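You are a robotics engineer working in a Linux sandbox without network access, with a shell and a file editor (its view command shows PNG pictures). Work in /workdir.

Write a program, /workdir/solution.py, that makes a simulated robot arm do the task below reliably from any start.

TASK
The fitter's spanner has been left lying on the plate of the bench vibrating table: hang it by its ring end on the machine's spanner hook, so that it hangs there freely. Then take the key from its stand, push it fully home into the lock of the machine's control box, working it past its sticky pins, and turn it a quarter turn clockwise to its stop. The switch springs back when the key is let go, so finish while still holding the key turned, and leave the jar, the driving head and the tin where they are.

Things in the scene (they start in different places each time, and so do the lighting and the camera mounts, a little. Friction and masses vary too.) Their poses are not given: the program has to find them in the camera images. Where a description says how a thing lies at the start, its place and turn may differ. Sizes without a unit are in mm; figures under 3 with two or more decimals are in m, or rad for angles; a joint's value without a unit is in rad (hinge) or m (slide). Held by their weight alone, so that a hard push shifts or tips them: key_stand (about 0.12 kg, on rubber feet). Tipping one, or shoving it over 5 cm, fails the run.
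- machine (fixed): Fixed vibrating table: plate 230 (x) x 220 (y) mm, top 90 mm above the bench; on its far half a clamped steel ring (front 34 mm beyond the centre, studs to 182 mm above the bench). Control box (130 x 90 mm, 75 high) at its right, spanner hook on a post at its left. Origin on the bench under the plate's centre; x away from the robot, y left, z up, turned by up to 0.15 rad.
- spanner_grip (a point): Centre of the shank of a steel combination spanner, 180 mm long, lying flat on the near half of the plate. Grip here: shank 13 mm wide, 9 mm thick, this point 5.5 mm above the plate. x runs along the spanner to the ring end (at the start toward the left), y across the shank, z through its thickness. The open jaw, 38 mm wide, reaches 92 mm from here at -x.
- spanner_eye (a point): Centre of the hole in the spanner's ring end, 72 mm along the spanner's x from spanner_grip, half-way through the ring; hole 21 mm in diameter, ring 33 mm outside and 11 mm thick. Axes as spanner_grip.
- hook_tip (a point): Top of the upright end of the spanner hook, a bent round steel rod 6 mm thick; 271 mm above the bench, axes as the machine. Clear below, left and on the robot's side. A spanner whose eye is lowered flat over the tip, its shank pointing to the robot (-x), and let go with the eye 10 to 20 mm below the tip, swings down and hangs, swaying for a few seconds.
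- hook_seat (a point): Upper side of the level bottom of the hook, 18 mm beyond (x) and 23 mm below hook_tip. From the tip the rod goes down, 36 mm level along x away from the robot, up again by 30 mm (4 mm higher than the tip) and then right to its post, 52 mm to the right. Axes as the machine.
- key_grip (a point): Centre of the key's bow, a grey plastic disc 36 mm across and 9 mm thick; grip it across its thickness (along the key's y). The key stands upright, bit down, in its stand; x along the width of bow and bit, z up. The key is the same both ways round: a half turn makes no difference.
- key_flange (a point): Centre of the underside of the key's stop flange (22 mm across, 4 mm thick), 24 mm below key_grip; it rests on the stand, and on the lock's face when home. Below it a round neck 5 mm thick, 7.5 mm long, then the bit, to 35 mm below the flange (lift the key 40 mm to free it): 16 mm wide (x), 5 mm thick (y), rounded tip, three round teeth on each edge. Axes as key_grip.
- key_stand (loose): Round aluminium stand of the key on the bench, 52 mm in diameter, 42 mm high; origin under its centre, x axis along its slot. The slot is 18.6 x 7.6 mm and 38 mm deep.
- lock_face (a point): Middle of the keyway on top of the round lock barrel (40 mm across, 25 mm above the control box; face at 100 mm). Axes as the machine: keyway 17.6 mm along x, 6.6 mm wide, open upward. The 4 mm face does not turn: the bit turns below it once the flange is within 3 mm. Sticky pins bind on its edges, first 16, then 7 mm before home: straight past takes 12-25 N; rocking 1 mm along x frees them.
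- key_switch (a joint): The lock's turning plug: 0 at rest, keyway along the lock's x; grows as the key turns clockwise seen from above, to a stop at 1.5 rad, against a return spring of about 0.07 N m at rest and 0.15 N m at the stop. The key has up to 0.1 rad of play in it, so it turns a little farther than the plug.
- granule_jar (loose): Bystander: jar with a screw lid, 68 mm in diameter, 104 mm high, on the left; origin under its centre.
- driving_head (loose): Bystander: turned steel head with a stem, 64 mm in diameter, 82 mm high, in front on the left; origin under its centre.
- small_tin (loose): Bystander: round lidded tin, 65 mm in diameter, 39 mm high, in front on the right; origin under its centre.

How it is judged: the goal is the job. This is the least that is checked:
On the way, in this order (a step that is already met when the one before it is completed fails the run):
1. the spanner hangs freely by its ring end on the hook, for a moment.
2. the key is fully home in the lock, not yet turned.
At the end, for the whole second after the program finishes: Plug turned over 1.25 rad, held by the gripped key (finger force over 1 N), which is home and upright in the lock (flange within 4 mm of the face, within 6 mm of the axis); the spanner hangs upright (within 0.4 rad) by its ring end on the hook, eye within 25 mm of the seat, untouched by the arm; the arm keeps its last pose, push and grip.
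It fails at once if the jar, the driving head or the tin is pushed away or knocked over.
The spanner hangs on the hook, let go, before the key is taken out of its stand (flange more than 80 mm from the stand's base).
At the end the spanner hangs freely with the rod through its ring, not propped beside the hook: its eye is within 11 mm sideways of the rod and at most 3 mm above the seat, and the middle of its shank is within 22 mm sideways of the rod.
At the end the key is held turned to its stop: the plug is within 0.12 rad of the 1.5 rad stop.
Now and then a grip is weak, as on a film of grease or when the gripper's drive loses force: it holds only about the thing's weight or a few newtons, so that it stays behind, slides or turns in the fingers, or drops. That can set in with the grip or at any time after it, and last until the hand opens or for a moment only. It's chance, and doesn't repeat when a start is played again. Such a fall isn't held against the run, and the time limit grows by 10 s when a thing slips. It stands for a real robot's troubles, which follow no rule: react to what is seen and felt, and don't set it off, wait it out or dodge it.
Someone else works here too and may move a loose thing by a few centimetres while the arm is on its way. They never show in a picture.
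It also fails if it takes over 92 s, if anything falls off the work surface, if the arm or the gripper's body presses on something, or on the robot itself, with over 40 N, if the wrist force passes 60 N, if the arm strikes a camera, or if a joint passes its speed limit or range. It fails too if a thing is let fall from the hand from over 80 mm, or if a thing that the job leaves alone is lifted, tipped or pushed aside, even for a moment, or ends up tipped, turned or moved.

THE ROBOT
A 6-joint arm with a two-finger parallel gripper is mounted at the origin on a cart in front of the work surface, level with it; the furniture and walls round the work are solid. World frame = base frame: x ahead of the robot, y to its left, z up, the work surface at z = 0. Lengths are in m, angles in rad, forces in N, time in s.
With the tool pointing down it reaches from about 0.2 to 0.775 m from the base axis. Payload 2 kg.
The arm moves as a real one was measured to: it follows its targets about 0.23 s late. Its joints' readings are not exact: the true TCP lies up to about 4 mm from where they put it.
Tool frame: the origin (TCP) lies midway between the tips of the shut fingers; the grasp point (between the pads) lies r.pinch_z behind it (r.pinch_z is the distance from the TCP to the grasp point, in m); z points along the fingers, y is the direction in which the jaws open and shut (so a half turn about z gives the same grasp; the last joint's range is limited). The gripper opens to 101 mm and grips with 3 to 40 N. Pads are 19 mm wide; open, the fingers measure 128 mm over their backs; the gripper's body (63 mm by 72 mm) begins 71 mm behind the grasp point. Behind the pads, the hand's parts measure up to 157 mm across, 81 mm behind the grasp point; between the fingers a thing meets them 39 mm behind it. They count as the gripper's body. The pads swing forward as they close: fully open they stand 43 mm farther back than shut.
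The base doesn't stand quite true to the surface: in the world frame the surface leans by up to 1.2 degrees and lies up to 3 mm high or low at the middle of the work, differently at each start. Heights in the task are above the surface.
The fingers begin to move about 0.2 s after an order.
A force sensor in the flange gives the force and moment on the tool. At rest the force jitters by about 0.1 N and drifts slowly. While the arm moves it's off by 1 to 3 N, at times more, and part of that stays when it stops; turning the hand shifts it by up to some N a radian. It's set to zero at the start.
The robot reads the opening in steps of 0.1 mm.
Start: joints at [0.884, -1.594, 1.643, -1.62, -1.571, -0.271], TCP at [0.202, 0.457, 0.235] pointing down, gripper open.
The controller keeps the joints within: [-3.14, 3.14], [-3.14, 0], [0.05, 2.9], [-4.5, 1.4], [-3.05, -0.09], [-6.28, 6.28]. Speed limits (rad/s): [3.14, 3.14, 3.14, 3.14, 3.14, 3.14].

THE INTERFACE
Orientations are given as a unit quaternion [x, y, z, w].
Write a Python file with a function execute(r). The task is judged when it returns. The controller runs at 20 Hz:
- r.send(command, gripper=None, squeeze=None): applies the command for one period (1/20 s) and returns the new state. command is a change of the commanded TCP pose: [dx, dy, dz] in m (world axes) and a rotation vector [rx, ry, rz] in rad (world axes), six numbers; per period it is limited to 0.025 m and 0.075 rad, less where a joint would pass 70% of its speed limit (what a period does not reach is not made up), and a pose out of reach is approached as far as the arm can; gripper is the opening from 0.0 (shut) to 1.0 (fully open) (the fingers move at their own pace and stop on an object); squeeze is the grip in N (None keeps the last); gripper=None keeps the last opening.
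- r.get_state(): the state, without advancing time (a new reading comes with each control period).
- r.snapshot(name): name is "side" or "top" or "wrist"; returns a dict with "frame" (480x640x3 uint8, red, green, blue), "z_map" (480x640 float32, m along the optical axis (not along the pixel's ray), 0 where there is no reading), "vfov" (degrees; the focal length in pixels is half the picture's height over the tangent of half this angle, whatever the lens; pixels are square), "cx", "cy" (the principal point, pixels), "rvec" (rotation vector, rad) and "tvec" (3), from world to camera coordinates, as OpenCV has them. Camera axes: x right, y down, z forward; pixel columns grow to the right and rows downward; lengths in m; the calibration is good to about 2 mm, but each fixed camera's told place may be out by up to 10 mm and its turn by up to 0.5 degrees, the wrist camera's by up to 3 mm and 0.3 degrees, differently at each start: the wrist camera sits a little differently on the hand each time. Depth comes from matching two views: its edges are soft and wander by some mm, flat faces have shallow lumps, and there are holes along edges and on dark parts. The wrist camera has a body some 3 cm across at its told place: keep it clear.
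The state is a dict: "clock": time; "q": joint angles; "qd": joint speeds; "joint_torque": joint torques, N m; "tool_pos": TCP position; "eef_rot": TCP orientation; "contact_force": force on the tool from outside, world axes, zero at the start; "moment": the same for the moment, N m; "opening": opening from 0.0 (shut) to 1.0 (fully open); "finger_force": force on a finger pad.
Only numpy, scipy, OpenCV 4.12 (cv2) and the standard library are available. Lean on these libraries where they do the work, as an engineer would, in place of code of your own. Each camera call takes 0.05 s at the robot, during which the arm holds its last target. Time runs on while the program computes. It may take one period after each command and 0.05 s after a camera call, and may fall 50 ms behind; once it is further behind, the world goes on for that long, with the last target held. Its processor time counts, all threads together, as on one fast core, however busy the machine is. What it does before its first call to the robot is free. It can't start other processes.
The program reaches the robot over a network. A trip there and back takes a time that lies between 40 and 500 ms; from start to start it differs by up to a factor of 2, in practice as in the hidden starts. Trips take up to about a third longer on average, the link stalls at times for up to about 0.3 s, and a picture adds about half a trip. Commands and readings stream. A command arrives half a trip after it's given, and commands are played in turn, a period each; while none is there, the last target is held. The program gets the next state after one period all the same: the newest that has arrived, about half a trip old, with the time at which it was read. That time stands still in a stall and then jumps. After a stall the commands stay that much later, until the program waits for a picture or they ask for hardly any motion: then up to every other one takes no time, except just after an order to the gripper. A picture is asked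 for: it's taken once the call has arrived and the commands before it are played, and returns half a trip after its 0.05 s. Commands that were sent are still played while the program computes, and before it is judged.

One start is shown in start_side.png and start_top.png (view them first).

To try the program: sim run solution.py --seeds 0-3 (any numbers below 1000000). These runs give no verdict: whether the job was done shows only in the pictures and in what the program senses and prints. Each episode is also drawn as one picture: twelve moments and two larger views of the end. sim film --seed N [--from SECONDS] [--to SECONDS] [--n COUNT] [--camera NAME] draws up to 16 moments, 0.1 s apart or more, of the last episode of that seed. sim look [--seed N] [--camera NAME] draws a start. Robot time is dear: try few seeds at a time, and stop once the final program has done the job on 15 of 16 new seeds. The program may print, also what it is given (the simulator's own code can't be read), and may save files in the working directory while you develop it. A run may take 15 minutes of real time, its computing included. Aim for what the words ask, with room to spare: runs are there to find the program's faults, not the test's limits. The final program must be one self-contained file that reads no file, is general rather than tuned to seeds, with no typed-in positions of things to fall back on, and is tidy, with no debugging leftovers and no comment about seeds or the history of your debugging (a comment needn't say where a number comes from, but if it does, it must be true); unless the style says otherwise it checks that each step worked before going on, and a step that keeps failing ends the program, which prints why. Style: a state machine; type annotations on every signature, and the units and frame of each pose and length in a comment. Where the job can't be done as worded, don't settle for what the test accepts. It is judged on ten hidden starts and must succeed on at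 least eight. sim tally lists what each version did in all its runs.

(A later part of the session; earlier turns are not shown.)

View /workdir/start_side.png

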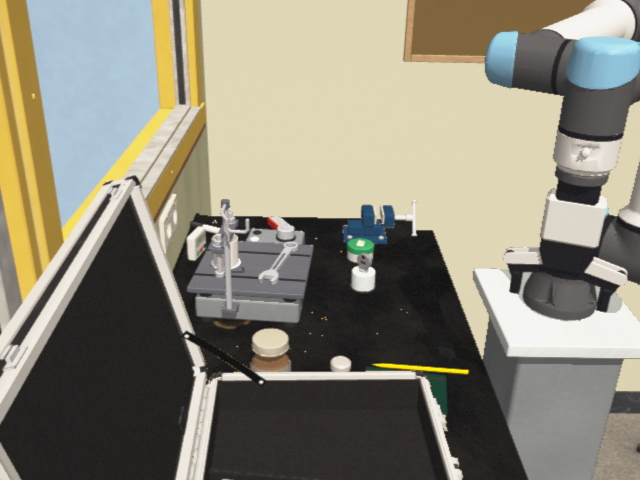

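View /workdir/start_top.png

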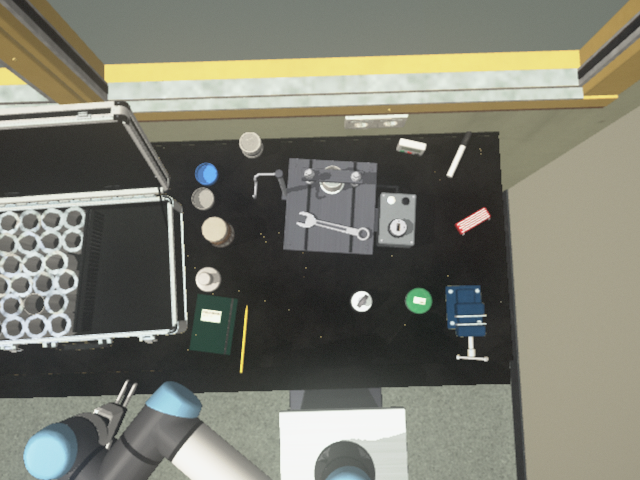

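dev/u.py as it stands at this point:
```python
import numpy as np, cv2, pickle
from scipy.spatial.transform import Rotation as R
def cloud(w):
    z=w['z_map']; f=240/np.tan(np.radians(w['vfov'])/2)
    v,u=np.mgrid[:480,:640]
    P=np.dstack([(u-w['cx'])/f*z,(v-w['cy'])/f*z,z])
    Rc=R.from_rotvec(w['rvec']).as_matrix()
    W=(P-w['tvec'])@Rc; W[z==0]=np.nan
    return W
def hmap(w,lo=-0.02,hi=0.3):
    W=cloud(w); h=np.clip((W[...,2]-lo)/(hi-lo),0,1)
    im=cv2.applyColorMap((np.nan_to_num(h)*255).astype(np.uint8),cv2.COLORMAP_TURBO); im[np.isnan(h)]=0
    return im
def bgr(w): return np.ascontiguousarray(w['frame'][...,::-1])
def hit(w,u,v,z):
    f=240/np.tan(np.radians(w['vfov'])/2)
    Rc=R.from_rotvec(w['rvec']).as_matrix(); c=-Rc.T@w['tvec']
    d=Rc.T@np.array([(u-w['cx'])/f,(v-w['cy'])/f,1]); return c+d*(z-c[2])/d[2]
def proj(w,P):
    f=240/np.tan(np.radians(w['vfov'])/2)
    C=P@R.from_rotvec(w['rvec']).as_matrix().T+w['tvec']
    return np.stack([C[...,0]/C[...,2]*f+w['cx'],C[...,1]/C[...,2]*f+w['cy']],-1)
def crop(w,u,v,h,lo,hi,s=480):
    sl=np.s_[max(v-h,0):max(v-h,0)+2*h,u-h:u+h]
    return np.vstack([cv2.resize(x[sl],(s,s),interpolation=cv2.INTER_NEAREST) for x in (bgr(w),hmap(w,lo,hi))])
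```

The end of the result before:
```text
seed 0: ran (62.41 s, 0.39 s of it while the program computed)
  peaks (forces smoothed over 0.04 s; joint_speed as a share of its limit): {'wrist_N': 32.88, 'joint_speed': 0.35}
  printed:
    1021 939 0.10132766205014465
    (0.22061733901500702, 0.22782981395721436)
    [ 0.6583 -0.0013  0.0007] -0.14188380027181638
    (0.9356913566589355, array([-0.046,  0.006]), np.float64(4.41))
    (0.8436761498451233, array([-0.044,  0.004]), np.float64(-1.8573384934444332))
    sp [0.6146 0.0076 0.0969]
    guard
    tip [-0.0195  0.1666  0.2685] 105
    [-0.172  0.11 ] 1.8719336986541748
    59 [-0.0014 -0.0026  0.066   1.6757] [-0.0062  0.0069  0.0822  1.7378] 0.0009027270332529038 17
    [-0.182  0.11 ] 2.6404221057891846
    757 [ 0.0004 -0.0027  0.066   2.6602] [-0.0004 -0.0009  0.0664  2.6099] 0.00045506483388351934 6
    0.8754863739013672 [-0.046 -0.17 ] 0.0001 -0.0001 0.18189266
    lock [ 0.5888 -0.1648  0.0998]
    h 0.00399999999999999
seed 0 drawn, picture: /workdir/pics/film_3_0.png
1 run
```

```bash
cd /workdir; cat > dev/t2.py <<'E'
import sys; sys.path.insert(0,'dev')
from u import *
np.set_printoptions(precision=2,suppress=True,linewidth=200)
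d=pickle.load(open('data/e1.pkl','rb'))
last=None;n=0
for tag,p,y,s in d['log']:
    n=n+1 if tag==last else 0; last=tag
    if tag in('touch','grip','keygrip','thread','insert','rock','turn','keylift','lift') and n%(2 if tag in('rock','touch') else 4)==0:
        print(tag,'%.2f'%s['clock'],p*1000,(s['tool_pos']-p)*1000,'%.2f'%y,s['contact_force'],s['moment'],'%.1f %.1f'%(s['opening']*101,s['finger_force']))
ks=['sp_held','hook','hook2','hook3','hung','side','key','key_open','key_shut','key_held','lock','turned']
cv2.imwrite('m.png',np.vstack([np.hstack([bgr(d[k]) for k in ks[i:i+3]]) for i in range(0,12,3)]))
E
python3 dev/t2.py
```

View /workdir/m.png

View /workdir/pics/film_3_0.png

```text
touch 10.21 [614.62   7.56 100.75] [-0.   -0.    0.27] -1.99 [-2.01 -9.95  0.28] [-0.38  0.08 -0.09] 30.3 0.0
touch 10.31 [614.62   7.57 100.35] [-0.   -0.01  0.63] -1.99 [ -2.   -10.3    0.17] [-0.39  0.06 -0.09] 30.3 0.0
touch 10.41 [614.62   7.57  99.95] [ 0.   -0.01  1.  ] -1.99 [ -2.22 -10.07   0.47] [-0.36  0.06 -0.09] 30.3 0.0
touch 10.51 [614.62   7.58  99.55] [-0.   -0.02  1.24] -1.99 [-1.92 -9.99  0.56] [-0.37  0.05 -0.08] 30.3 0.0
touch 10.61 [614.62   7.59  99.15] [-0.   -0.01  1.36] -1.99 [ -2.03 -10.29   0.26] [-0.4   0.06 -0.08] 30.3 0.0
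touch 10.71 [614.62   7.59  98.75] [-0.01 -0.02  1.41] -1.99 [ -1.93 -10.19   0.41] [-0.38  0.07 -0.08] 30.3 0.0
touch 10.81 [614.63   7.6   98.35] [-0.01 -0.02  1.43] -1.99 [ -2.11 -10.21   0.62] [-0.37  0.06 -0.08] 30.3 0.0
touch 10.91 [614.63   7.61  97.95] [-0.   -0.02  1.45] -1.99 [ -1.52 -10.02   0.47] [-0.37  0.07 -0.09] 30.3 0.0
touch 11.01 [614.63   7.61  97.55] [-0.01 -0.02  1.45] -1.99 [-1.91 -9.95  0.24] [-0.38  0.07 -0.08] 30.3 0.0
touch 11.11 [614.63   7.62  97.15] [-0.   -0.01  1.46] -1.99 [ -2.25 -10.07   0.07] [-0.39  0.07 -0.09] 30.3 0.0
touch 11.21 [614.63   7.62  96.75] [-0.01 -0.01  1.45] -1.99 [-2.18 -9.74 -0.12] [-0.38  0.07 -0.08] 30.3 0.0
touch 11.31 [614.63   7.63  96.35] [-0.01 -0.02  1.45] -1.99 [ -2.36 -10.14  -0.07] [-0.38  0.07 -0.09] 30.3 0.0
touch 11.41 [614.63   7.64  95.95] [-0.01 -0.02  1.45] -1.99 [ -2.01 -10.41  -0.09] [-0.36  0.08 -0.1 ] 30.3 0.0
touch 11.51 [614.63   7.64  95.55] [-0.01 -0.02  1.45] -1.99 [-2.11 -9.96 -0.31] [-0.37  0.07 -0.08] 30.3 0.0
touch 11.61 [614.63   7.65  95.15] [-0.   -0.02  1.46] -1.99 [ -2.38 -10.04   0.11] [-0.37  0.08 -0.08] 30.3 0.0
touch 11.71 [614.63   7.66  94.75] [-0.   -0.01  1.45] -1.99 [-2.14 -9.94  0.4 ] [-0.37  0.06 -0.09] 30.3 0.0
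touch 11.81 [614.63   7.66  94.35] [-0.   -0.01  1.46] -1.99 [-2.04 -9.97  0.14] [-0.38  0.07 -0.09] 30.3 0.0
touch 11.91 [614.63   7.67  93.95] [-0.   -0.02  1.46] -1.99 [ -1.83 -10.08   0.43] [-0.38  0.06 -0.08] 30.3 0.0
touch 12.01 [614.63   7.67  93.55] [-0.01 -0.02  1.46] -1.99 [ -1.75 -10.32  -0.34] [-0.37  0.06 -0.09] 30.3 0.0
touch 12.11 [614.63   7.68  93.15] [-0.01 -0.02  1.45] -1.99 [ -1.69 -10.12   0.08] [-0.38  0.06 -0.08] 30.3 0.0
touch 12.21 [614.63   7.69  92.75] [-0.   -0.02  1.45] -1.99 [ -2.14 -10.1    0.33] [-0.37  0.06 -0.09] 30.3 0.0
touch 12.31 [614.63   7.69  92.35] [-0.   -0.02  1.45] -1.99 [-2.11 -9.85  0.21] [-0.36  0.08 -0.08] 30.3 0.0
touch 12.41 [614.63   7.7   91.95] [-0.01 -0.02  1.45] -1.99 [-2.43 -9.62  0.  ] [-0.37  0.07 -0.08] 30.3 0.0
touch 12.51 [614.63   7.71  91.55] [-0.01 -0.02  1.45] -1.99 [-1.88 -9.37 -0.01] [-0.35  0.06 -0.07] 30.3 0.0
touch 12.61 [614.63   7.71  91.15] [-0.01 -0.02  1.46] -1.99 [-1.94 -9.67  0.26] [-0.37  0.07 -0.09] 30.3 0.0
touch 12.71 [614.63   7.72  90.75] [-0.01 -0.02  1.45] -1.99 [-1.82 -9.89  0.28] [-0.36  0.06 -0.07] 30.3 0.0
touch 12.81 [614.63   7.72  90.35] [-0.01 -0.02  1.45] -1.99 [-1.54 -9.16  0.19] [-0.37  0.05 -0.07] 30.3 0.0
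touch 12.91 [614.63   7.73  89.95] [-0.01 -0.02  1.46] -1.99 [ -1.85 -10.01   0.11] [-0.38  0.06 -0.08] 30.3 0.0
touch 13.01 [614.63   7.74  89.55] [-0.01 -0.01  1.45] -1.99 [ -1.48 -10.27   0.38] [-0.39  0.05 -0.08] 30.3 0.0
touch 13.11 [614.63   7.74  89.15] [-0.01 -0.01  1.45] -1.99 [-1.64 -9.67  0.15] [-0.37  0.06 -0.08] 30.3 0.0
touch 13.21 [614.63   7.75  88.75] [-0.01 -0.02  1.45] -1.99 [ -1.67 -10.03   0.39] [-0.38  0.04 -0.08] 30.3 0.0
touch 13.31 [614.63   7.76  88.35] [-0.01 -0.02  1.46] -1.99 [ -1.77 -10.08   0.13] [-0.38  0.06 -0.07] 30.3 0.0
touch 13.41 [614.63   7.76  87.95] [ 0.02 -0.03  1.5 ] -1.99 [ -3.21 -10.09   2.87] [-0.35  0.38 -0.09] 30.3 1.3
touch 13.51 [614.63   7.77  87.75] [ 0.08 -0.05  1.61] -1.99 [-5.44 -9.48  7.52] [-0.31  1.02 -0.09] 30.3 3.6
touch 13.61 [614.63   7.77  87.75] [ 0.14 -0.08  1.53] -1.99 [-7.45 -9.21 11.86] [-0.28  1.64 -0.11] 30.3 5.8
touch 13.71 [614.63   7.77  87.75] [ 0.2  -0.09  1.46] -1.99 [-9.62 -9.31 15.99] [-0.21  2.27 -0.13] 30.3 7.8
touch 13.81 [614.63   7.77  87.75] [ 0.21 -0.1   1.43] -1.99 [-11.08  -9.07  17.96] [-0.18  2.64 -0.11] 30.3 8.9
touch 13.91 [614.63   7.77  87.75] [ 0.22 -0.1   1.42] -1.99 [-11.26  -9.04  19.19] [-0.15  2.81 -0.12] 30.3 9.3
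touch 14.01 [614.63   7.77  87.75] [ 0.22 -0.09  1.41] -1.99 [-11.66  -8.92  19.41] [-0.15  2.9  -0.11] 30.3 9.5
touch 14.11 [614.63   7.77  87.75] [ 0.23 -0.09  1.41] -1.99 [-11.61  -8.88  19.61] [-0.15  2.94 -0.12] 30.3 9.6
touch 14.21 [614.63   7.77  87.75] [ 0.22 -0.1   1.41] -1.99 [-11.6   -9.06  19.9 ] [-0.14  2.95 -0.12] 30.3 9.7
touch 14.31 [614.63   7.77  88.45] [ 0.23 -0.1   0.71] -1.99 [-11.54  -9.09  19.64] [-0.15  2.95 -0.13] 30.3 9.7
touch 14.41 [614.63   7.77  90.  ] [ 0.22 -0.1  -0.85] -1.99 [-11.86  -8.83  19.7 ] [-0.15  2.97 -0.12] 30.3 9.7
touch 14.51 [614.63   7.77  91.55] [ 0.21 -0.09 -2.36] -1.99 [-10.48  -8.86  17.35] [-0.2   2.57 -0.11] 30.3 8.4
touch 14.61 [614.63   7.77  92.25] [ 0.1  -0.06 -2.93] -1.99 [-6.91 -9.72  8.64] [-0.32  1.48 -0.12] 30.2 4.2
touch 14.71 [614.63   7.77  92.25] [-0.    0.   -2.58] -1.99 [ -1.99 -10.01  -0.05] [-0.37  0.06 -0.09] 30.3 0.0
touch 14.81 [614.63   7.77  92.25] [-0.  -0.  -1.6] -1.99 [-1.67 -9.66  0.28] [-0.38  0.07 -0.08] 30.3 0.0
touch 14.91 [614.63   7.77  92.25] [ 0.02  0.   -0.77] -1.99 [ -2.25 -10.12  -0.3 ] [-0.38  0.06 -0.08] 30.3 0.0
touch 15.01 [614.63   7.77  92.25] [ 0.01  0.   -0.34] -1.99 [ -2.31 -10.05  -0.13] [-0.37  0.06 -0.09] 30.3 0.0
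touch 15.11 [614.63   7.77  92.25] [ 0.01  0.   -0.14] -1.99 [-1.87 -9.81 -0.37] [-0.38  0.07 -0.1 ] 30.3 0.0
touch 15.21 [614.63   7.77  92.25] [-0.    0.   -0.06] -1.99 [ -2.18 -10.11  -0.33] [-0.38  0.07 -0.08] 30.3 0.0
touch 15.31 [614.63   7.77  92.25] [-0.01 -0.   -0.02] -1.99 [-2.14 -9.98 -0.15] [-0.38  0.08 -0.09] 30.3 0.0
grip 15.41 [614.63   7.77  92.25] [-0.    0.   -0.01] -1.99 [ -1.97 -10.22   0.06] [-0.36  0.07 -0.09] 30.3 0.0
grip 15.61 [614.63   7.77  92.25] [-0.01  0.   -0.  ] -1.99 [ -2.35 -10.2   -0.28] [-0.37  0.07 -0.08] 30.3 0.0
grip 15.81 [614.63   7.77  92.25] [-0.01  0.   -0.  ] -1.99 [ -2.08 -10.45  -0.21] [-0.37  0.06 -0.1 ] 17.8 0.0
grip 16.01 [614.63   7.77  92.25] [ 0.24 -0.06  0.42] -1.99 [-2.38 -9.79  4.18] [-0.36  0.2  -0.11] 12.8 36.0
grip 16.21 [614.63   7.77  92.25] [ 0.24 -0.06  0.41] -1.99 [-2.62 -9.91  4.03] [-0.35  0.2  -0.1 ] 12.8 36.0
grip 16.41 [614.63   7.77  92.25] [ 0.24 -0.06  0.42] -1.99 [-2.51 -9.94  4.19] [-0.35  0.2  -0.1 ] 12.8 36.0
grip 16.61 [614.63   7.77  92.25] [ 0.24 -0.06  0.42] -1.99 [-2.24 -9.8   3.86] [-0.35  0.2  -0.1 ] 12.8 36.0
lift 16.66 [614.63   7.77  94.58] [ 0.24 -0.06 -1.91] -1.99 [-2.35 -9.94  4.22] [-0.35  0.2  -0.09] 12.8 36.0
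lift 16.86 [614.63   7.77 135.45] [  0.14  -0.03 -42.7 ] -1.99 [ -1.54 -10.09  -0.58] [-0.39 -0.02 -0.1 ] 12.8 35.3
lift 17.06 [614.63   7.77 183.53] [ -0.24   0.04 -77.14] -1.99 [ -1.48 -11.06  -2.66] [-0.38  0.06 -0.08] 12.8 35.1
lift 17.26 [614.63   7.77 192.25] [  0.69  -0.15 -45.22] -1.99 [ -2.14 -10.35  -1.91] [-0.38  0.06 -0.09] 12.8 35.2
lift 17.46 [614.63   7.77 192.25] [  0.67  -0.14 -11.72] -1.99 [-2.13 -9.84 -2.28] [-0.4   0.08 -0.08] 12.8 35.2
lift 17.66 [614.63   7.77 192.25] [ 0.09 -0.02 -2.39] -1.99 [-2.48 -9.39 -2.32] [-0.38  0.08 -0.09] 12.8 35.2
lift 17.86 [614.63   7.77 192.25] [-0.07  0.02 -0.6 ] -1.99 [-2.01 -9.31 -2.66] [-0.36  0.07 -0.08] 12.8 35.2
thread 23.19 [591.11 172.11 286.2 ] [-0.08 -0.01 -0.03] -0.14 [ 4.17 -4.8  -1.53] [-0.19 -0.15 -0.06] 12.8 35.2
thread 23.39 [591.11 172.16 282.56] [-0.08 -0.06  3.59] -0.14 [ 4.01 -4.53 -2.02] [-0.2  -0.15 -0.05] 12.8 35.2
thread 23.59 [591.11 172.27 275.79] [-0.06 -0.15  9.18] -0.14 [ 4.94 -4.62 -1.34] [-0.2  -0.16 -0.06] 12.8 35.2
thread 23.79 [591.12 172.39 267.97] [-0.07 -0.2  12.66] -0.14 [ 4.39 -4.07 -1.24] [-0.17 -0.16 -0.06] 12.8 35.2
thread 23.99 [591.12 172.5  261.19] [-0.05 -0.21 12.71] -0.14 [ 3.89 -4.42 -1.74] [-0.19 -0.15 -0.04] 12.8 35.2
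thread 24.19 [591.12 172.56 257.55] [-0.07 -0.14  8.99] -0.14 [ 4.01 -4.42 -1.51] [-0.18 -0.16 -0.05] 12.8 35.2
thread 24.39 [591.12 172.56 257.38] [-0.07 -0.06  3.3 ] -0.14 [ 3.81 -4.32 -1.54] [-0.18 -0.14 -0.05] 12.8 35.2
thread 24.59 [591.12 172.56 257.38] [-0.1  -0.02  0.54] -0.14 [ 4.19 -4.04 -0.88] [-0.16 -0.15 -0.06] 12.8 35.2
thread 24.79 [591.12 172.56 257.38] [-0.09 -0.01 -0.07] -0.14 [ 3.65 -4.33 -1.5 ] [-0.17 -0.13 -0.04] 12.8 35.2
thread 24.99 [591.12 172.56 257.38] [-0.09 -0.01 -0.18] -0.14 [ 3.57 -4.26 -1.52] [-0.17 -0.14 -0.04] 12.8 35.2
keygrip 33.90 [493.16 131.6   53.05] [-0.01  0.    0.01] -0.67 [ 3.99 -7.03  0.27] [-0.27 -0.13 -0.07] 30.3 0.0
keygrip 34.10 [493.16 131.6   53.05] [-0.01  0.   -0.  ] -0.67 [ 3.79 -6.97  0.08] [-0.27 -0.13 -0.07] 30.3 0.0
keygrip 34.30 [493.16 131.6   53.05] [-0.01  0.   -0.  ] -0.67 [ 3.89 -7.07  0.14] [-0.26 -0.12 -0.08] 17.8 0.0
keygrip 34.50 [493.16 131.6   53.05] [ 0.08 -0.05  0.19] -0.67 [ 2.37 -7.55  4.06] [-0.43  0.34 -0.06] 8.0 35.1
keygrip 34.70 [493.16 131.6   53.05] [ 0.07 -0.04  0.18] -0.67 [ 2.52 -7.48  3.86] [-0.43  0.33 -0.06] 8.0 35.1
keygrip 34.90 [493.16 131.6   53.05] [ 0.07 -0.05  0.18] -0.67 [ 2.15 -7.89  3.82] [-0.43  0.32 -0.07] 8.0 35.1
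keygrip 35.10 [493.16 131.6   53.05] [ 0.07 -0.05  0.18] -0.67 [ 2.51 -7.51  4.05] [-0.43  0.33 -0.08] 8.0 35.1
keylift 35.42 [493.16 131.59  53.61] [ 0.07 -0.04 -0.38] -0.67 [ 2.27 -7.47  3.83] [-0.44  0.32 -0.06] 8.0 35.1
keylift 35.62 [493.16 131.41  65.53] [  0.06   0.15 -12.26] -0.67 [ 2.77 -7.53  2.18] [-0.42  0.16 -0.06] 8.0 34.9
keylift 35.82 [493.15 131.05  88.5 ] [ -0.14   0.44 -31.6 ] -0.67 [ 3.44 -6.88 -1.66] [-0.32 -0.07 -0.07] 8.0 34.4
keylift 36.02 [493.13 130.6  116.64] [ -0.02   0.68 -45.41] -0.67 [ 3.45 -7.92 -0.92] [-0.36 -0.06 -0.08] 8.0 34.4
keylift 36.22 [493.12 130.17 144.04] [  0.25   0.77 -49.52] -0.67 [ 2.57 -8.12 -1.52] [-0.28 -0.14 -0.08] 8.0 34.4
keylift 36.42 [493.11 129.85 164.8 ] [  0.4    0.67 -43.09] -0.67 [ 2.38 -6.   -1.41] [-0.26 -0.12 -0.08] 8.0 34.4
keylift 36.62 [493.1  129.72 173.03] [  0.39   0.41 -25.93] -0.67 [ 3.36 -6.08 -0.61] [-0.27 -0.12 -0.07] 8.0 34.4
keylift 36.82 [493.1  129.72 173.03] [ 0.26  0.13 -8.23] -0.67 [ 4.   -7.61 -0.6 ] [-0.27 -0.13 -0.08] 8.0 34.4
keylift 37.02 [493.1  129.72 173.03] [ 0.06  0.03 -1.71] -0.67 [ 4.24 -6.98 -0.88] [-0.27 -0.12 -0.07] 8.0 34.4
keylift 37.22 [493.1  129.72 173.03] [-0.03  0.01 -0.36] -0.67 [ 3.88 -7.39 -0.78] [-0.28 -0.12 -0.09] 8.0 34.4
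keylift 37.68 [493.32 128.78 172.99] [-0.27  0.95 -0.02] -0.67 [ 3.68 -7.29 -0.93] [-0.28 -0.14 -0.08] 8.0 34.4
keylift 37.88 [498.07 108.29 171.93] [-5.   21.35  1.04] -0.63 [ 3.22 -7.26 -0.74] [-0.26 -0.12 -0.09] 8.0 34.4
keylift 38.08 [507.6   67.24 169.82] [-12.92  55.72   2.83] -0.56 [ 3.44 -6.37  0.44] [-0.16 -0.09 -0.08] 8.0 34.4
keylift 38.28 [519.99  13.85 167.07] [-19.18  84.06   4.3 ] -0.46 [ 2.22 -4.82 -1.72] [-0.15 -0.11 -0.06] 8.0 34.4
keylift 38.48 [533.33 -43.66 164.11] [-22.18  99.27   5.06] -0.35 [ 3.58 -4.83  0.36] [-0.17 -0.11 -0.06] 8.0 34.4
keylift 38.68 [545.71 -97.06 161.36] [-21.87  99.87   5.17] -0.26 [ 5.29 -5.92 -1.5 ] [-0.21 -0.15 -0.06] 8.0 34.4
keylift 38.88 [ 555.24 -138.11  159.24] [-18.44  85.43   4.48] -0.18 [ 2.36 -6.3  -0.46] [-0.23 -0.14 -0.06] 8.0 34.4
keylift 39.08 [ 559.99 -158.59  158.19] [-11.91  55.86   2.95] -0.14 [ 3.64 -3.94 -0.94] [-0.24 -0.16 -0.05] 8.0 34.4
keylift 39.28 [ 560.21 -159.53  158.14] [-4.22 20.43  1.03] -0.14 [ 3.88 -5.1  -0.73] [-0.29 -0.19 -0.06] 8.0 34.4
keylift 39.48 [ 560.21 -159.53  158.14] [-0.94  4.44  0.13] -0.14 [ 3.28 -4.39 -0.44] [-0.23 -0.15 -0.05] 8.0 34.4
keylift 39.68 [ 560.21 -159.53  158.14] [-0.22  0.84 -0.05] -0.14 [ 4.22 -3.7   0.09] [-0.17 -0.13 -0.04] 8.0 34.4
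keylift 39.88 [ 560.21 -159.53  158.14] [-0.08  0.17 -0.07] -0.14 [ 4.   -4.08 -0.32] [-0.17 -0.14 -0.06] 8.0 34.4
keylift 40.35 [ 574.47 -162.55  152.99] [-14.3    3.05   5.08] -0.14 [ 4.19 -4.08 -0.69] [-0.17 -0.12 -0.05] 8.0 34.4
keylift 40.55 [ 588.73 -165.57  147.83] [-24.49   5.19   8.87] -0.14 [ 4.18 -3.95 -0.01] [-0.14 -0.07 -0.06] 8.0 34.4
keylift 40.75 [ 588.73 -165.57  147.83] [-10.35   2.14   3.8 ] -0.14 [ 4.09 -4.81 -0.43] [-0.18 -0.17 -0.04] 8.0 34.4
keylift 40.95 [ 588.73 -165.57  147.83] [-2.31  0.49  0.71] -0.14 [ 3.59 -4.72 -0.74] [-0.18 -0.15 -0.06] 8.0 34.4
keylift 41.15 [ 588.73 -165.57  147.83] [-0.47  0.11  0.05] -0.14 [ 3.61 -4.1  -0.17] [-0.18 -0.14 -0.05] 8.0 34.4
insert 41.62 [ 588.73 -165.56  147.58] [-0.05  0.02  0.19] -0.14 [ 3.95 -4.18 -0.65] [-0.18 -0.14 -0.06] 8.0 34.4
insert 41.82 [ 588.73 -165.55  146.58] [-0.04  0.01  1.16] -0.14 [ 3.84 -4.44 -0.66] [-0.18 -0.14 -0.05] 8.0 34.4
insert 42.02 [ 588.73 -165.53  145.58] [-0.04 -0.    1.63] -0.14 [ 4.3  -4.13 -1.  ] [-0.19 -0.14 -0.06] 8.0 34.4
insert 42.22 [ 588.73 -165.52  144.58] [-0.05 -0.01  1.72] -0.14 [ 4.36 -3.94 -0.55] [-0.18 -0.13 -0.08] 8.0 34.4
insert 42.42 [ 588.73 -165.5   143.58] [-0.05 -0.01  1.74] -0.14 [ 3.8  -4.56 -0.76] [-0.18 -0.14 -0.04] 8.0 34.4
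insert 42.62 [ 588.73 -165.48  142.58] [-0.05 -0.    1.75] -0.14 [ 4.21 -4.4  -0.26] [-0.18 -0.15 -0.04] 8.0 34.4
insert 42.82 [ 588.73 -165.47  141.58] [-0.05 -0.01  1.75] -0.14 [ 4.77 -4.03 -0.75] [-0.18 -0.13 -0.07] 8.0 34.4
insert 43.02 [ 588.73 -165.45  140.58] [-0.05 -0.01  1.74] -0.14 [ 3.96 -4.23 -0.24] [-0.18 -0.14 -0.06] 8.0 34.4
insert 43.22 [ 588.73 -165.44  139.58] [-0.05 -0.    1.74] -0.14 [ 4.15 -4.5   0.03] [-0.19 -0.15 -0.05] 8.0 34.4
insert 43.42 [ 588.73 -165.42  138.58] [-0.05 -0.    1.75] -0.14 [ 4.09 -4.26 -0.58] [-0.16 -0.15 -0.05] 8.0 34.4
insert 43.62 [ 588.73 -165.41  137.58] [-0.05 -0.    1.74] -0.14 [ 4.37 -4.28 -0.18] [-0.17 -0.13 -0.05] 8.0 34.4
insert 43.82 [ 588.73 -165.39  136.58] [-0.05 -0.    1.75] -0.14 [ 4.25 -3.97 -0.16] [-0.18 -0.13 -0.04] 8.0 34.4
insert 44.02 [ 588.73 -165.37  135.58] [-0.05 -0.    1.75] -0.14 [ 3.92 -4.78 -0.13] [-0.19 -0.16 -0.05] 8.0 34.4
insert 44.22 [ 588.73 -165.36  134.58] [-0.04 -0.    1.75] -0.14 [ 4.48 -4.47 -0.64] [-0.19 -0.15 -0.06] 8.0 34.4
insert 44.42 [ 588.73 -165.34  133.58] [-0.03 -0.01  1.76] -0.14 [ 3.75 -4.49 -0.4 ] [-0.18 -0.19 -0.05] 8.0 34.4
insert 44.62 [ 588.73 -165.33  132.58] [-0.03 -0.01  1.76] -0.14 [ 4.31 -4.59 -0.24] [-0.19 -0.18 -0.05] 8.0 34.4
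insert 44.82 [ 588.73 -165.31  131.58] [-0.03 -0.    1.76] -0.14 [ 4.19 -4.44 -0.16] [-0.18 -0.2  -0.06] 8.0 34.4
insert 45.02 [ 588.73 -165.3   130.58] [-0.03 -0.    1.76] -0.14 [ 4.43 -4.66 -0.16] [-0.19 -0.18 -0.05] 8.0 34.4
insert 45.22 [ 588.74 -165.28  129.58] [-0.03 -0.    1.76] -0.14 [ 4.08 -4.55 -0.29] [-0.2  -0.19 -0.04] 8.0 34.4
insert 45.42 [ 588.74 -165.27  128.58] [-0.03 -0.01  1.76] -0.14 [ 4.08 -4.61 -0.46] [-0.2  -0.19 -0.06] 8.0 34.4
rock 45.62 [ 588.74 -165.25  127.83] [-0.03  0.    1.51] -0.14 [ 4.08 -4.61 -0.38] [-0.19 -0.19 -0.05] 8.0 34.4
rock 45.72 [ 589.44 -165.35  127.43] [-0.73  0.1   1.42] -0.14 [ 4.4  -3.96 -0.38] [-0.18 -0.19 -0.06] 8.0 34.4
rock 45.82 [ 589.73 -165.38  127.03] [-1.03  0.14  1.33] -0.14 [ 4.01 -4.35 -0.28] [-0.18 -0.19 -0.07] 8.0 34.4
rock 45.92 [ 589.44 -165.33  126.63] [-0.62  0.09  1.34] -0.14 [ 3.87 -3.98 -0.45] [-0.18 -0.15 -0.04] 8.0 34.4
rock 46.02 [ 588.74 -165.23  126.23] [ 0.41 -0.06  1.36] -0.14 [ 4.34 -4.36 -0.36] [-0.17 -0.14 -0.06] 8.0 34.4
rock 46.12 [ 588.04 -165.12  125.84] [ 1.34 -0.19  1.37] -0.14 [ 3.83 -4.68 -0.02] [-0.17 -0.14 -0.05] 8.0 34.4
rock 46.22 [ 587.75 -165.07  125.44] [ 1.53 -0.25  1.37] -0.14 [ 4.47 -4.59 -0.1 ] [-0.17 -0.13 -0.07] 8.0 34.4
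rock 46.32 [ 588.04 -165.11  125.04] [ 0.84 -0.14  1.37] -0.14 [ 4.04 -4.72 -0.65] [-0.17 -0.13 -0.05] 8.0 34.4
rock 46.42 [ 588.74 -165.2   124.63] [-0.23  0.02  1.45] -0.14 [ 5.18 -4.46 -0.46] [-0.25 -0.61 -0.06] 8.0 34.5
rock 46.52 [ 589.44 -165.3   124.23] [-1.09  0.13  1.56] -0.14 [ 6.06 -4.57 -0.14] [-0.28 -0.9  -0.07] 8.0 34.5
rock 46.62 [ 589.73 -165.33  123.83] [-1.31  0.19  1.59] -0.14 [ 5.83 -4.96 -0.03] [-0.27 -0.79 -0.06] 8.0 34.5
rock 46.72 [ 589.44 -165.28  123.43] [-0.74  0.11  1.56] -0.14 [ 4.24 -4.58  1.33] [-0.19 -0.31 -0.05] 8.0 34.7
rock 46.82 [ 588.74 -165.18  123.04] [ 0.43 -0.1   1.59] -0.14 [ 4.65 -4.42  1.25] [-0.21 -0.4  -0.05] 8.0 34.7
rock 46.92 [ 588.04 -165.07  122.64] [ 1.46 -0.27  1.68] -0.14 [ 4.02 -3.94  3.9 ] [-0.08 -0.08 -0.05] 8.0 35.1
rock 47.02 [ 587.75 -165.02  122.24] [ 1.78 -0.37  1.88] -0.14 [ 3.57 -4.03  6.04] [-0.05 -0.02 -0.07] 8.0 35.5
rock 47.12 [ 588.04 -165.06  121.84] [ 1.27 -0.37  2.12] -0.14 [ 4.55 -4.44  7.88] [-0.12 -0.27 -0.06] 8.0 35.7
rock 47.22 [ 588.74 -165.15  121.44] [ 0.34 -0.24  2.4 ] -0.14 [ 5.72 -3.93  9.27] [-0.11 -0.65 -0.06] 8.0 36.0
rock 47.32 [ 589.44 -165.25  121.03] [-0.48 -0.15  2.65] -0.14 [ 5.56 -3.97 12.16] [-0.05 -0.7  -0.07] 8.0 36.4
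rock 47.42 [ 589.73 -165.28  120.63] [-0.65 -0.13  2.84] -0.14 [ 5.09 -3.79 14.6 ] [ 0.03 -0.44 -0.05] 8.0 36.8
rock 47.52 [ 589.44 -165.23  120.23] [-0.03 -0.26  2.98] -0.14 [ 3.77 -4.45 15.  ] [ 0.   -0.03 -0.05] 8.0 36.9
rock 47.62 [ 588.74 -165.13  119.84] [ 0.96 -0.45  2.73] -0.14 [ 3.57 -4.97  9.18] [-0.25 -0.04 -0.06] 8.0 36.0
rock 47.72 [ 588.04 -165.02  119.44] [ 1.63 -0.46  2.15] -0.14 [ 3.71 -4.42  4.43] [-0.31 -0.05 -0.05] 8.0 35.2
rock 47.82 [ 587.75 -164.97  119.04] [ 1.72 -0.4   1.77] -0.14 [ 4.97 -5.02  1.84] [-0.35 -0.41 -0.06] 8.0 34.8
rock 47.92 [ 588.04 -165.01  118.64] [ 1.11 -0.28  1.61] -0.14 [ 7.   -5.02 -1.21] [-0.45 -1.04 -0.06] 8.0 34.3
rock 48.02 [ 588.74 -165.1   118.24] [ 0.08 -0.05  1.58] -0.14 [ 8.6  -4.79 -1.25] [-0.45 -1.65 -0.08] 8.0 34.3
rock 48.12 [ 589.44 -165.2   117.83] [-0.82  0.11  1.62] -0.14 [ 8.59 -4.98 -1.81] [-0.43 -1.84 -0.09] 8.0 34.3
rock 48.22 [ 589.73 -165.23  117.43] [-1.09  0.19  1.59] -0.14 [ 8.43 -4.97 -1.78] [-0.39 -1.62 -0.08] 8.0 34.3
rock 48.32 [ 589.44 -165.18  117.03] [-0.61  0.14  1.49] -0.14 [ 5.92 -4.98 -1.34] [-0.26 -0.95 -0.08] 8.0 34.3
rock 48.42 [ 588.74 -165.08  116.64] [ 0.36 -0.04  1.41] -0.14 [ 4.83 -4.48 -0.61] [-0.2  -0.3  -0.06] 8.0 34.4
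rock 48.52 [ 588.04 -164.97  116.24] [ 1.27 -0.18  1.37] -0.14 [ 4.3  -4.41 -0.19] [-0.17 -0.15 -0.06] 8.0 34.4
rock 48.62 [ 587.75 -164.92  115.84] [ 1.5  -0.23  1.37] -0.14 [ 4.26 -4.96 -0.25] [-0.19 -0.15 -0.06] 8.0 34.4
rock 48.72 [ 588.04 -164.96  115.44] [ 0.82 -0.15  1.37] -0.14 [ 4.16 -4.87 -0.32] [-0.18 -0.15 -0.05] 8.0 34.4
rock 48.82 [ 588.74 -165.05  115.04] [-0.21  0.02  1.47] -0.14 [ 5.91 -4.68 -0.06] [-0.26 -0.7  -0.07] 8.0 34.5
rock 48.92 [ 589.44 -165.15  114.63] [-1.04  0.13  1.6 ] -0.14 [ 6.78 -4.65  0.32] [-0.29 -1.02 -0.07] 8.0 34.5
rock 49.02 [ 589.73 -165.18  114.23] [-1.23  0.16  1.7 ] -0.14 [ 6.11 -4.44  2.26] [-0.22 -0.76 -0.07] 8.0 34.8
rock 49.12 [ 589.44 -165.13  113.84] [-0.6   0.05  1.78] -0.14 [ 5.53 -4.46  3.19] [-0.22 -0.55 -0.07] 8.0 35.0
rock 49.22 [ 588.74 -165.03  113.44] [ 0.59 -0.16  1.81] -0.14 [ 4.09 -3.87  4.37] [-0.13 -0.27 -0.06] 8.0 35.2
rock 49.32 [ 588.04 -164.92  113.04] [ 1.57 -0.34  1.97] -0.14 [ 2.89 -3.64  7.96] [ 0.03  0.22 -0.05] 8.0 35.7
rock 49.42 [ 587.75 -164.87  112.64] [ 1.89 -0.43  2.19] -0.14 [ 3.   -3.61 10.33] [ 0.1   0.28 -0.05] 8.0 36.1
rock 49.52 [ 588.04 -164.91  112.24] [ 1.41 -0.42  2.46] -0.14 [ 3.48 -4.01 11.81] [ 0.04  0.   -0.06] 8.0 36.4
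rock 49.62 [ 588.74 -165.    111.84] [ 0.44 -0.32  2.69] -0.14 [ 4.63 -3.99 13.43] [-0.01 -0.33 -0.07] 8.0 36.6
rock 49.72 [ 589.44 -165.1   111.44] [-0.37 -0.23  2.96] -0.14 [ 4.72 -3.95 15.96] [ 0.06 -0.38 -0.07] 8.0 37.0
rock 49.82 [ 589.73 -165.13  111.03] [-0.63 -0.25  3.01] -0.14 [ 4.81 -4.87 14.15] [-0.24 -0.34 -0.06] 8.0 36.7
rock 49.92 [ 589.44 -165.08  110.64] [-0.13 -0.27  2.71] -0.14 [ 5.09 -4.6   9.52] [-0.28 -0.43 -0.07] 8.0 36.1
rock 50.02 [ 588.74 -164.98  110.24] [ 0.81 -0.38  2.42] -0.14 [ 3.88 -4.73  8.78] [-0.21  0.03 -0.05] 8.0 35.9
rock 50.12 [ 588.05 -164.87  109.84] [ 1.56 -0.41  2.02] -0.14 [ 4.65 -4.58  3.25] [-0.31 -0.13 -0.06] 8.0 35.0
rock 50.22 [ 587.76 -164.82  109.44] [ 1.64 -0.33  1.53] -0.14 [ 5.57 -4.82 -2.08] [-0.44 -0.75 -0.06] 8.0 34.3
rock 50.32 [ 588.05 -164.86  109.04] [ 1.07 -0.23  1.39] -0.14 [ 7.75 -5.18 -2.35] [-0.5  -1.34 -0.09] 8.0 34.3
rock 50.42 [ 588.75 -164.95  108.64] [ 0.09 -0.04  1.5 ] -0.14 [ 8.68 -5.18 -2.55] [-0.49 -1.8  -0.08] 8.0 34.4
rock 50.52 [ 589.45 -165.05  108.24] [-0.8   0.12  1.58] -0.14 [ 9.04 -4.97 -2.5 ] [-0.45 -1.95 -0.09] 8.0 34.4
rock 50.62 [ 589.74 -165.08  107.84] [-1.13  0.21  1.54] -0.14 [ 7.8  -4.45 -2.27] [-0.36 -1.54 -0.08] 8.0 34.4
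rock 50.72 [ 589.45 -165.03  107.44] [-0.69  0.16  1.43] -0.14 [ 5.71 -4.28 -1.53] [-0.23 -0.74 -0.06] 8.0 34.5
rock 50.73 [ 588.75 -164.93  107.04] [0.04 0.04 1.75] -0.14 [ 5.22 -4.36 -0.75] [-0.21 -0.59 -0.06] 8.0 34.6
rock 50.92 [ 588.05 -164.82  106.64] [ 1.27 -0.18  1.38] -0.14 [ 3.82 -4.13 -0.37] [-0.17 -0.15 -0.05] 8.0 34.6
rock 51.02 [ 587.76 -164.77  106.24] [ 1.62 -0.23  1.44] -0.14 [ 4.15 -4.35 -0.49] [-0.18 -0.14 -0.05] 8.0 34.6
rock 51.12 [ 588.05 -164.81  105.84] [ 1.18 -0.21  1.58] -0.14 [ 3.92 -4.56  1.36] [-0.19 -0.23 -0.06] 8.0 34.9
rock 51.22 [ 588.75 -164.9   105.44] [ 0.28 -0.13  1.92] -0.14 [ 5.08 -4.49  3.27] [-0.19 -0.4  -0.06] 8.0 35.2
rock 51.32 [ 589.45 -165.    105.04] [-0.67 -0.01  2.26] -0.14 [ 5.57 -4.42  5.83] [-0.15 -0.6  -0.06] 8.0 35.7
rock 51.42 [ 589.74 -165.03  104.64] [-1.    0.02  2.59] -0.14 [ 5.3  -3.73  9.27] [ 0.02 -0.55 -0.06] 8.0 36.2
rock 51.52 [ 589.45 -164.98  104.24] [-0.57 -0.01  2.91] -0.14 [ 2.31 -2.19 14.79] [ 0.46  0.54 -0.06] 8.0 37.1
rock 51.62 [ 588.75 -164.88  103.84] [ 0.52 -0.26  3.25] -0.14 [ 0.63 -2.37 18.85] [ 0.46  1.13 -0.04] 8.0 37.7
rock 51.72 [ 588.75 -164.88  103.84] [ 1.07 -0.48  3.18] -0.14 [-1.02 -2.8  23.19] [ 0.48  1.58 -0.02] 8.0 38.3
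rock 51.82 [ 588.75 -164.88  103.84] [ 1.43 -0.61  3.11] -0.14 [-1.78 -2.69 26.74] [ 0.58  1.9  -0.02] 8.0 39.0
rock 51.92 [ 588.75 -164.88  103.84] [ 1.46 -0.67  3.05] -0.14 [-2.27 -2.12 30.1 ] [ 0.74  2.02 -0.02] 8.0 39.6
rock 52.02 [ 588.75 -164.88  103.84] [ 1.4  -0.72  3.02] -0.14 [-1.68 -2.54 31.64] [ 0.63  1.8  -0.03] 8.0 39.8
rock 52.12 [ 588.75 -164.88  103.84] [ 1.38 -0.71  3.  ] -0.14 [-1.34 -2.53 31.86] [ 0.65  1.65 -0.03] 8.0 39.9
rock 52.52 [ 588.75 -164.88  104.07] [ 1.36 -0.71  2.76] -0.14 [-0.52 -2.24 32.35] [ 0.64  1.51 -0.04] 8.0 40.0
rock 52.62 [ 588.75 -164.89  104.59] [ 1.36 -0.7   2.24] -0.14 [-0.76 -2.45 32.32] [ 0.64  1.51 -0.03] 8.0 40.0
rock 52.72 [ 588.75 -164.9   105.1 ] [ 1.35 -0.69  1.74] -0.14 [-0.41 -2.48 31.34] [ 0.6   1.4  -0.03] 8.0 39.9
rock 52.82 [ 588.75 -164.9   105.34] [ 1.33 -0.68  1.55] -0.14 [ 1.03 -3.18 28.6 ] [ 0.41  1.   -0.04] 8.0 39.5
rock 52.92 [ 588.75 -164.9   105.34] [ 1.27 -0.65  1.61] -0.14 [ 2.6  -3.91 23.76] [ 0.14  0.4  -0.05] 8.0 38.7
rock 53.02 [ 588.75 -164.9   105.34] [ 1.22 -0.62  1.66] -0.14 [ 4.24 -4.44 19.49] [-0.11 -0.15 -0.06] 8.0 37.9
rock 53.12 [ 588.75 -164.9   105.34] [ 1.21 -0.63  1.71] -0.14 [ 5.48 -4.85 17.23] [-0.29 -0.53 -0.05] 8.0 37.5
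rock 53.22 [ 588.75 -164.9   105.34] [ 1.21 -0.63  1.73] -0.14 [ 6.44 -5.58 15.98] [-0.38 -0.76 -0.06] 8.0 37.3
rock 53.32 [ 588.75 -164.9   105.34] [ 1.2  -0.63  1.73] -0.14 [ 6.5  -5.37 15.69] [-0.42 -0.83 -0.06] 8.0 37.3
rock 53.42 [ 588.75 -164.9   105.34] [ 1.2  -0.63  1.74] -0.14 [ 6.31 -5.18 15.36] [-0.42 -0.85 -0.05] 8.0 37.2
rock 53.52 [ 588.75 -164.9   105.34] [ 1.2  -0.62  1.75] -0.14 [ 6.93 -5.42 15.49] [-0.44 -0.87 -0.06] 8.0 37.2
turn 53.62 [ 588.75 -164.9   105.34] [ 1.2  -0.62  1.75] -0.14 [ 6.86 -5.5  15.34] [-0.44 -0.88 -0.06] 8.0 37.2
turn 53.82 [ 588.75 -164.9   105.34] [ 1.19 -0.62  1.74] -0.18 [ 6.64 -5.45 15.35] [-0.45 -0.88 -0.06] 8.0 37.2
turn 54.02 [ 588.75 -164.9   105.34] [ 1.17 -0.62  1.74] -0.25 [ 6.19 -5.38 15.88] [-0.41 -0.76 -0.03] 8.0 37.2
turn 54.22 [ 588.75 -164.9   105.34] [ 1.12 -0.6   1.74] -0.35 [ 5.57 -5.18 15.97] [-0.29 -0.52 -0.01] 8.0 37.4
turn 54.42 [ 588.75 -164.9   105.34] [ 1.15 -0.32  1.74] -0.48 [ 6.2  -2.98 17.28] [ 0.45 -0.58  0.03] 8.0 37.5
turn 54.62 [ 588.75 -164.9   105.34] [ 1.16 -0.26  1.74] -0.63 [ 6.06 -4.57 16.88] [ 0.37 -0.55  0.07] 8.0 37.5
turn 54.82 [ 588.75 -164.9   105.34] [ 1.15 -0.29  1.74] -0.78 [ 5.58 -5.42 16.57] [ 0.29 -0.53  0.06] 8.0 37.4
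turn 55.02 [ 588.75 -164.9   105.34] [ 1.14 -0.32  1.74] -0.94 [ 4.27 -6.21 15.87] [ 0.16 -0.49  0.06] 8.0 37.4
turn 55.22 [ 588.75 -164.9   105.34] [ 1.13 -0.36  1.74] -1.09 [ 5.26 -6.68 15.91] [ 0.09 -0.45  0.06] 8.0 37.4
turn 55.42 [ 588.75 -164.9   105.34] [ 1.11 -0.39  1.74] -1.24 [ 4.02 -7.85 17.26] [-0.02 -0.39  0.06] 8.0 37.4
turn 55.62 [ 588.75 -164.9   105.34] [ 1.09 -0.42  1.74] -1.36 [ 3.2  -8.7  16.95] [-0.11 -0.31  0.08] 8.0 37.4
turn 55.82 [ 588.75 -164.9   105.34] [ 1.06 -0.44  1.73] -1.46 [ 1.8  -8.21 16.29] [-0.15 -0.2   0.08] 8.0 37.5
turn 56.02 [ 588.75 -164.9   105.34] [ 1.04 -0.47  1.74] -1.52 [ 1.69 -9.34 17.1 ] [-0.2  -0.12  0.09] 8.0 37.5
turn 56.22 [ 588.75 -164.9   105.34] [ 1.03 -0.47  1.73] -1.54 [ 0.47 -9.64 16.22] [-0.21 -0.03  0.09] 8.0 37.5
turn 56.42 [ 588.75 -164.9   105.34] [ 1.01 -0.48  1.74] -1.54 [ 0.43 -9.66 17.32] [-0.21  0.01  0.07] 8.0 37.5
turn 56.62 [ 588.75 -164.9   105.34] [ 1.01 -0.49  1.74] -1.54 [ 0.66 -9.48 17.2 ] [-0.21  0.02  0.11] 8.0 37.5
turn 56.82 [ 588.75 -164.9   105.34] [ 1.   -0.48  1.73] -1.54 [ 0.12 -9.62 17.33] [-0.22  0.03  0.08] 8.0 37.5
turn 57.02 [ 588.75 -164.9   105.34] [ 1.   -0.48  1.73] -1.54 [ 0.19 -9.46 17.41] [-0.24  0.05  0.08] 8.0 37.5
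turn 57.22 [ 588.75 -164.9   105.34] [ 1.   -0.48  1.73] -1.56 [-0.04 -9.65 17.31] [-0.23  0.04  0.09] 8.0 37.5
turn 57.42 [ 588.75 -164.9   105.34] [ 1.01 -0.48  1.74] -1.58 [ 0.02 -9.28 17.5 ] [-0.22  0.04  0.09] 8.0 37.5
turn 57.62 [ 588.75 -164.9   105.34] [ 1.   -0.49  1.74] -1.60 [-0.14 -9.64 16.53] [-0.22  0.06  0.1 ] 8.0 37.5
turn 57.82 [ 588.75 -164.9   105.34] [ 0.99 -0.49  1.74] -1.62 [ 0.09 -9.77 17.46] [-0.23  0.07  0.08] 8.0 37.5
turn 58.02 [ 588.75 -164.9   105.34] [ 0.99 -0.49  1.74] -1.64 [-0.32 -9.1  17.22] [-0.22  0.1   0.09] 8.0 37.5
turn 58.22 [ 588.75 -164.9   105.34] [ 0.99 -0.49  1.74] -1.66 [-0.68 -9.64 17.42] [-0.24  0.13  0.09] 8.0 37.5
turn 58.42 [ 588.75 -164.9   105.34] [ 0.98 -0.49  1.73] -1.68 [-0.36 -9.27 17.55] [-0.23  0.13  0.09] 8.0 37.5
turn 58.62 [ 588.75 -164.9   105.34] [ 0.98 -0.5   1.74] -1.70 [-0.95 -9.48 17.24] [-0.23  0.16  0.09] 8.0 37.5
turn 58.82 [ 588.75 -164.9   105.34] [ 0.98 -0.5   1.74] -1.72 [-0.8  -9.15 17.51] [-0.23  0.17  0.11] 8.0 37.6
turn 59.02 [ 588.75 -164.9   105.34] [ 0.97 -0.5   1.74] -1.74 [-1.14 -9.53 17.79] [-0.24  0.2   0.09] 8.0 37.6
turn 59.22 [ 588.75 -164.9   105.34] [ 0.97 -0.5   1.74] -1.76 [-1.25 -9.73 17.3 ] [-0.25  0.21  0.11] 8.0 37.6
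turn 59.42 [ 588.75 -164.9   105.34] [ 0.96 -0.5   1.74] -1.78 [-1.31 -9.48 17.22] [-0.24  0.22  0.1 ] 8.0 37.6
turn 59.62 [ 588.75 -164.9   105.34] [ 0.96 -0.5   1.74] -1.80 [-1.21 -9.74 17.21] [-0.24  0.25  0.1 ] 8.0 37.6
turn 59.82 [ 588.75 -164.9   105.34] [ 0.95 -0.5   1.74] -1.82 [-2.15 -9.63 17.24] [-0.23  0.27  0.1 ] 8.0 37.6
turn 60.02 [ 588.75 -164.9   105.34] [ 0.94 -0.51  1.73] -1.84 [-1.38 -9.7  16.71] [-0.26  0.29  0.15] 8.0 37.6
turn 60.22 [ 588.75 -164.9   105.34] [ 0.94 -0.5   1.74] -1.84 [-2.16 -9.34 17.68] [-0.28  0.33  0.26] 8.0 37.7
turn 60.42 [ 588.75 -164.9   105.34] [ 0.94 -0.5   1.73] -1.84 [-2.62 -9.94 17.25] [-0.28  0.34  0.34] 8.0 37.8
turn 60.62 [ 588.75 -164.9   105.34] [ 0.94 -0.51  1.74] -1.84 [-1.96 -9.81 17.25] [-0.29  0.34  0.33] 8.0 37.8
```

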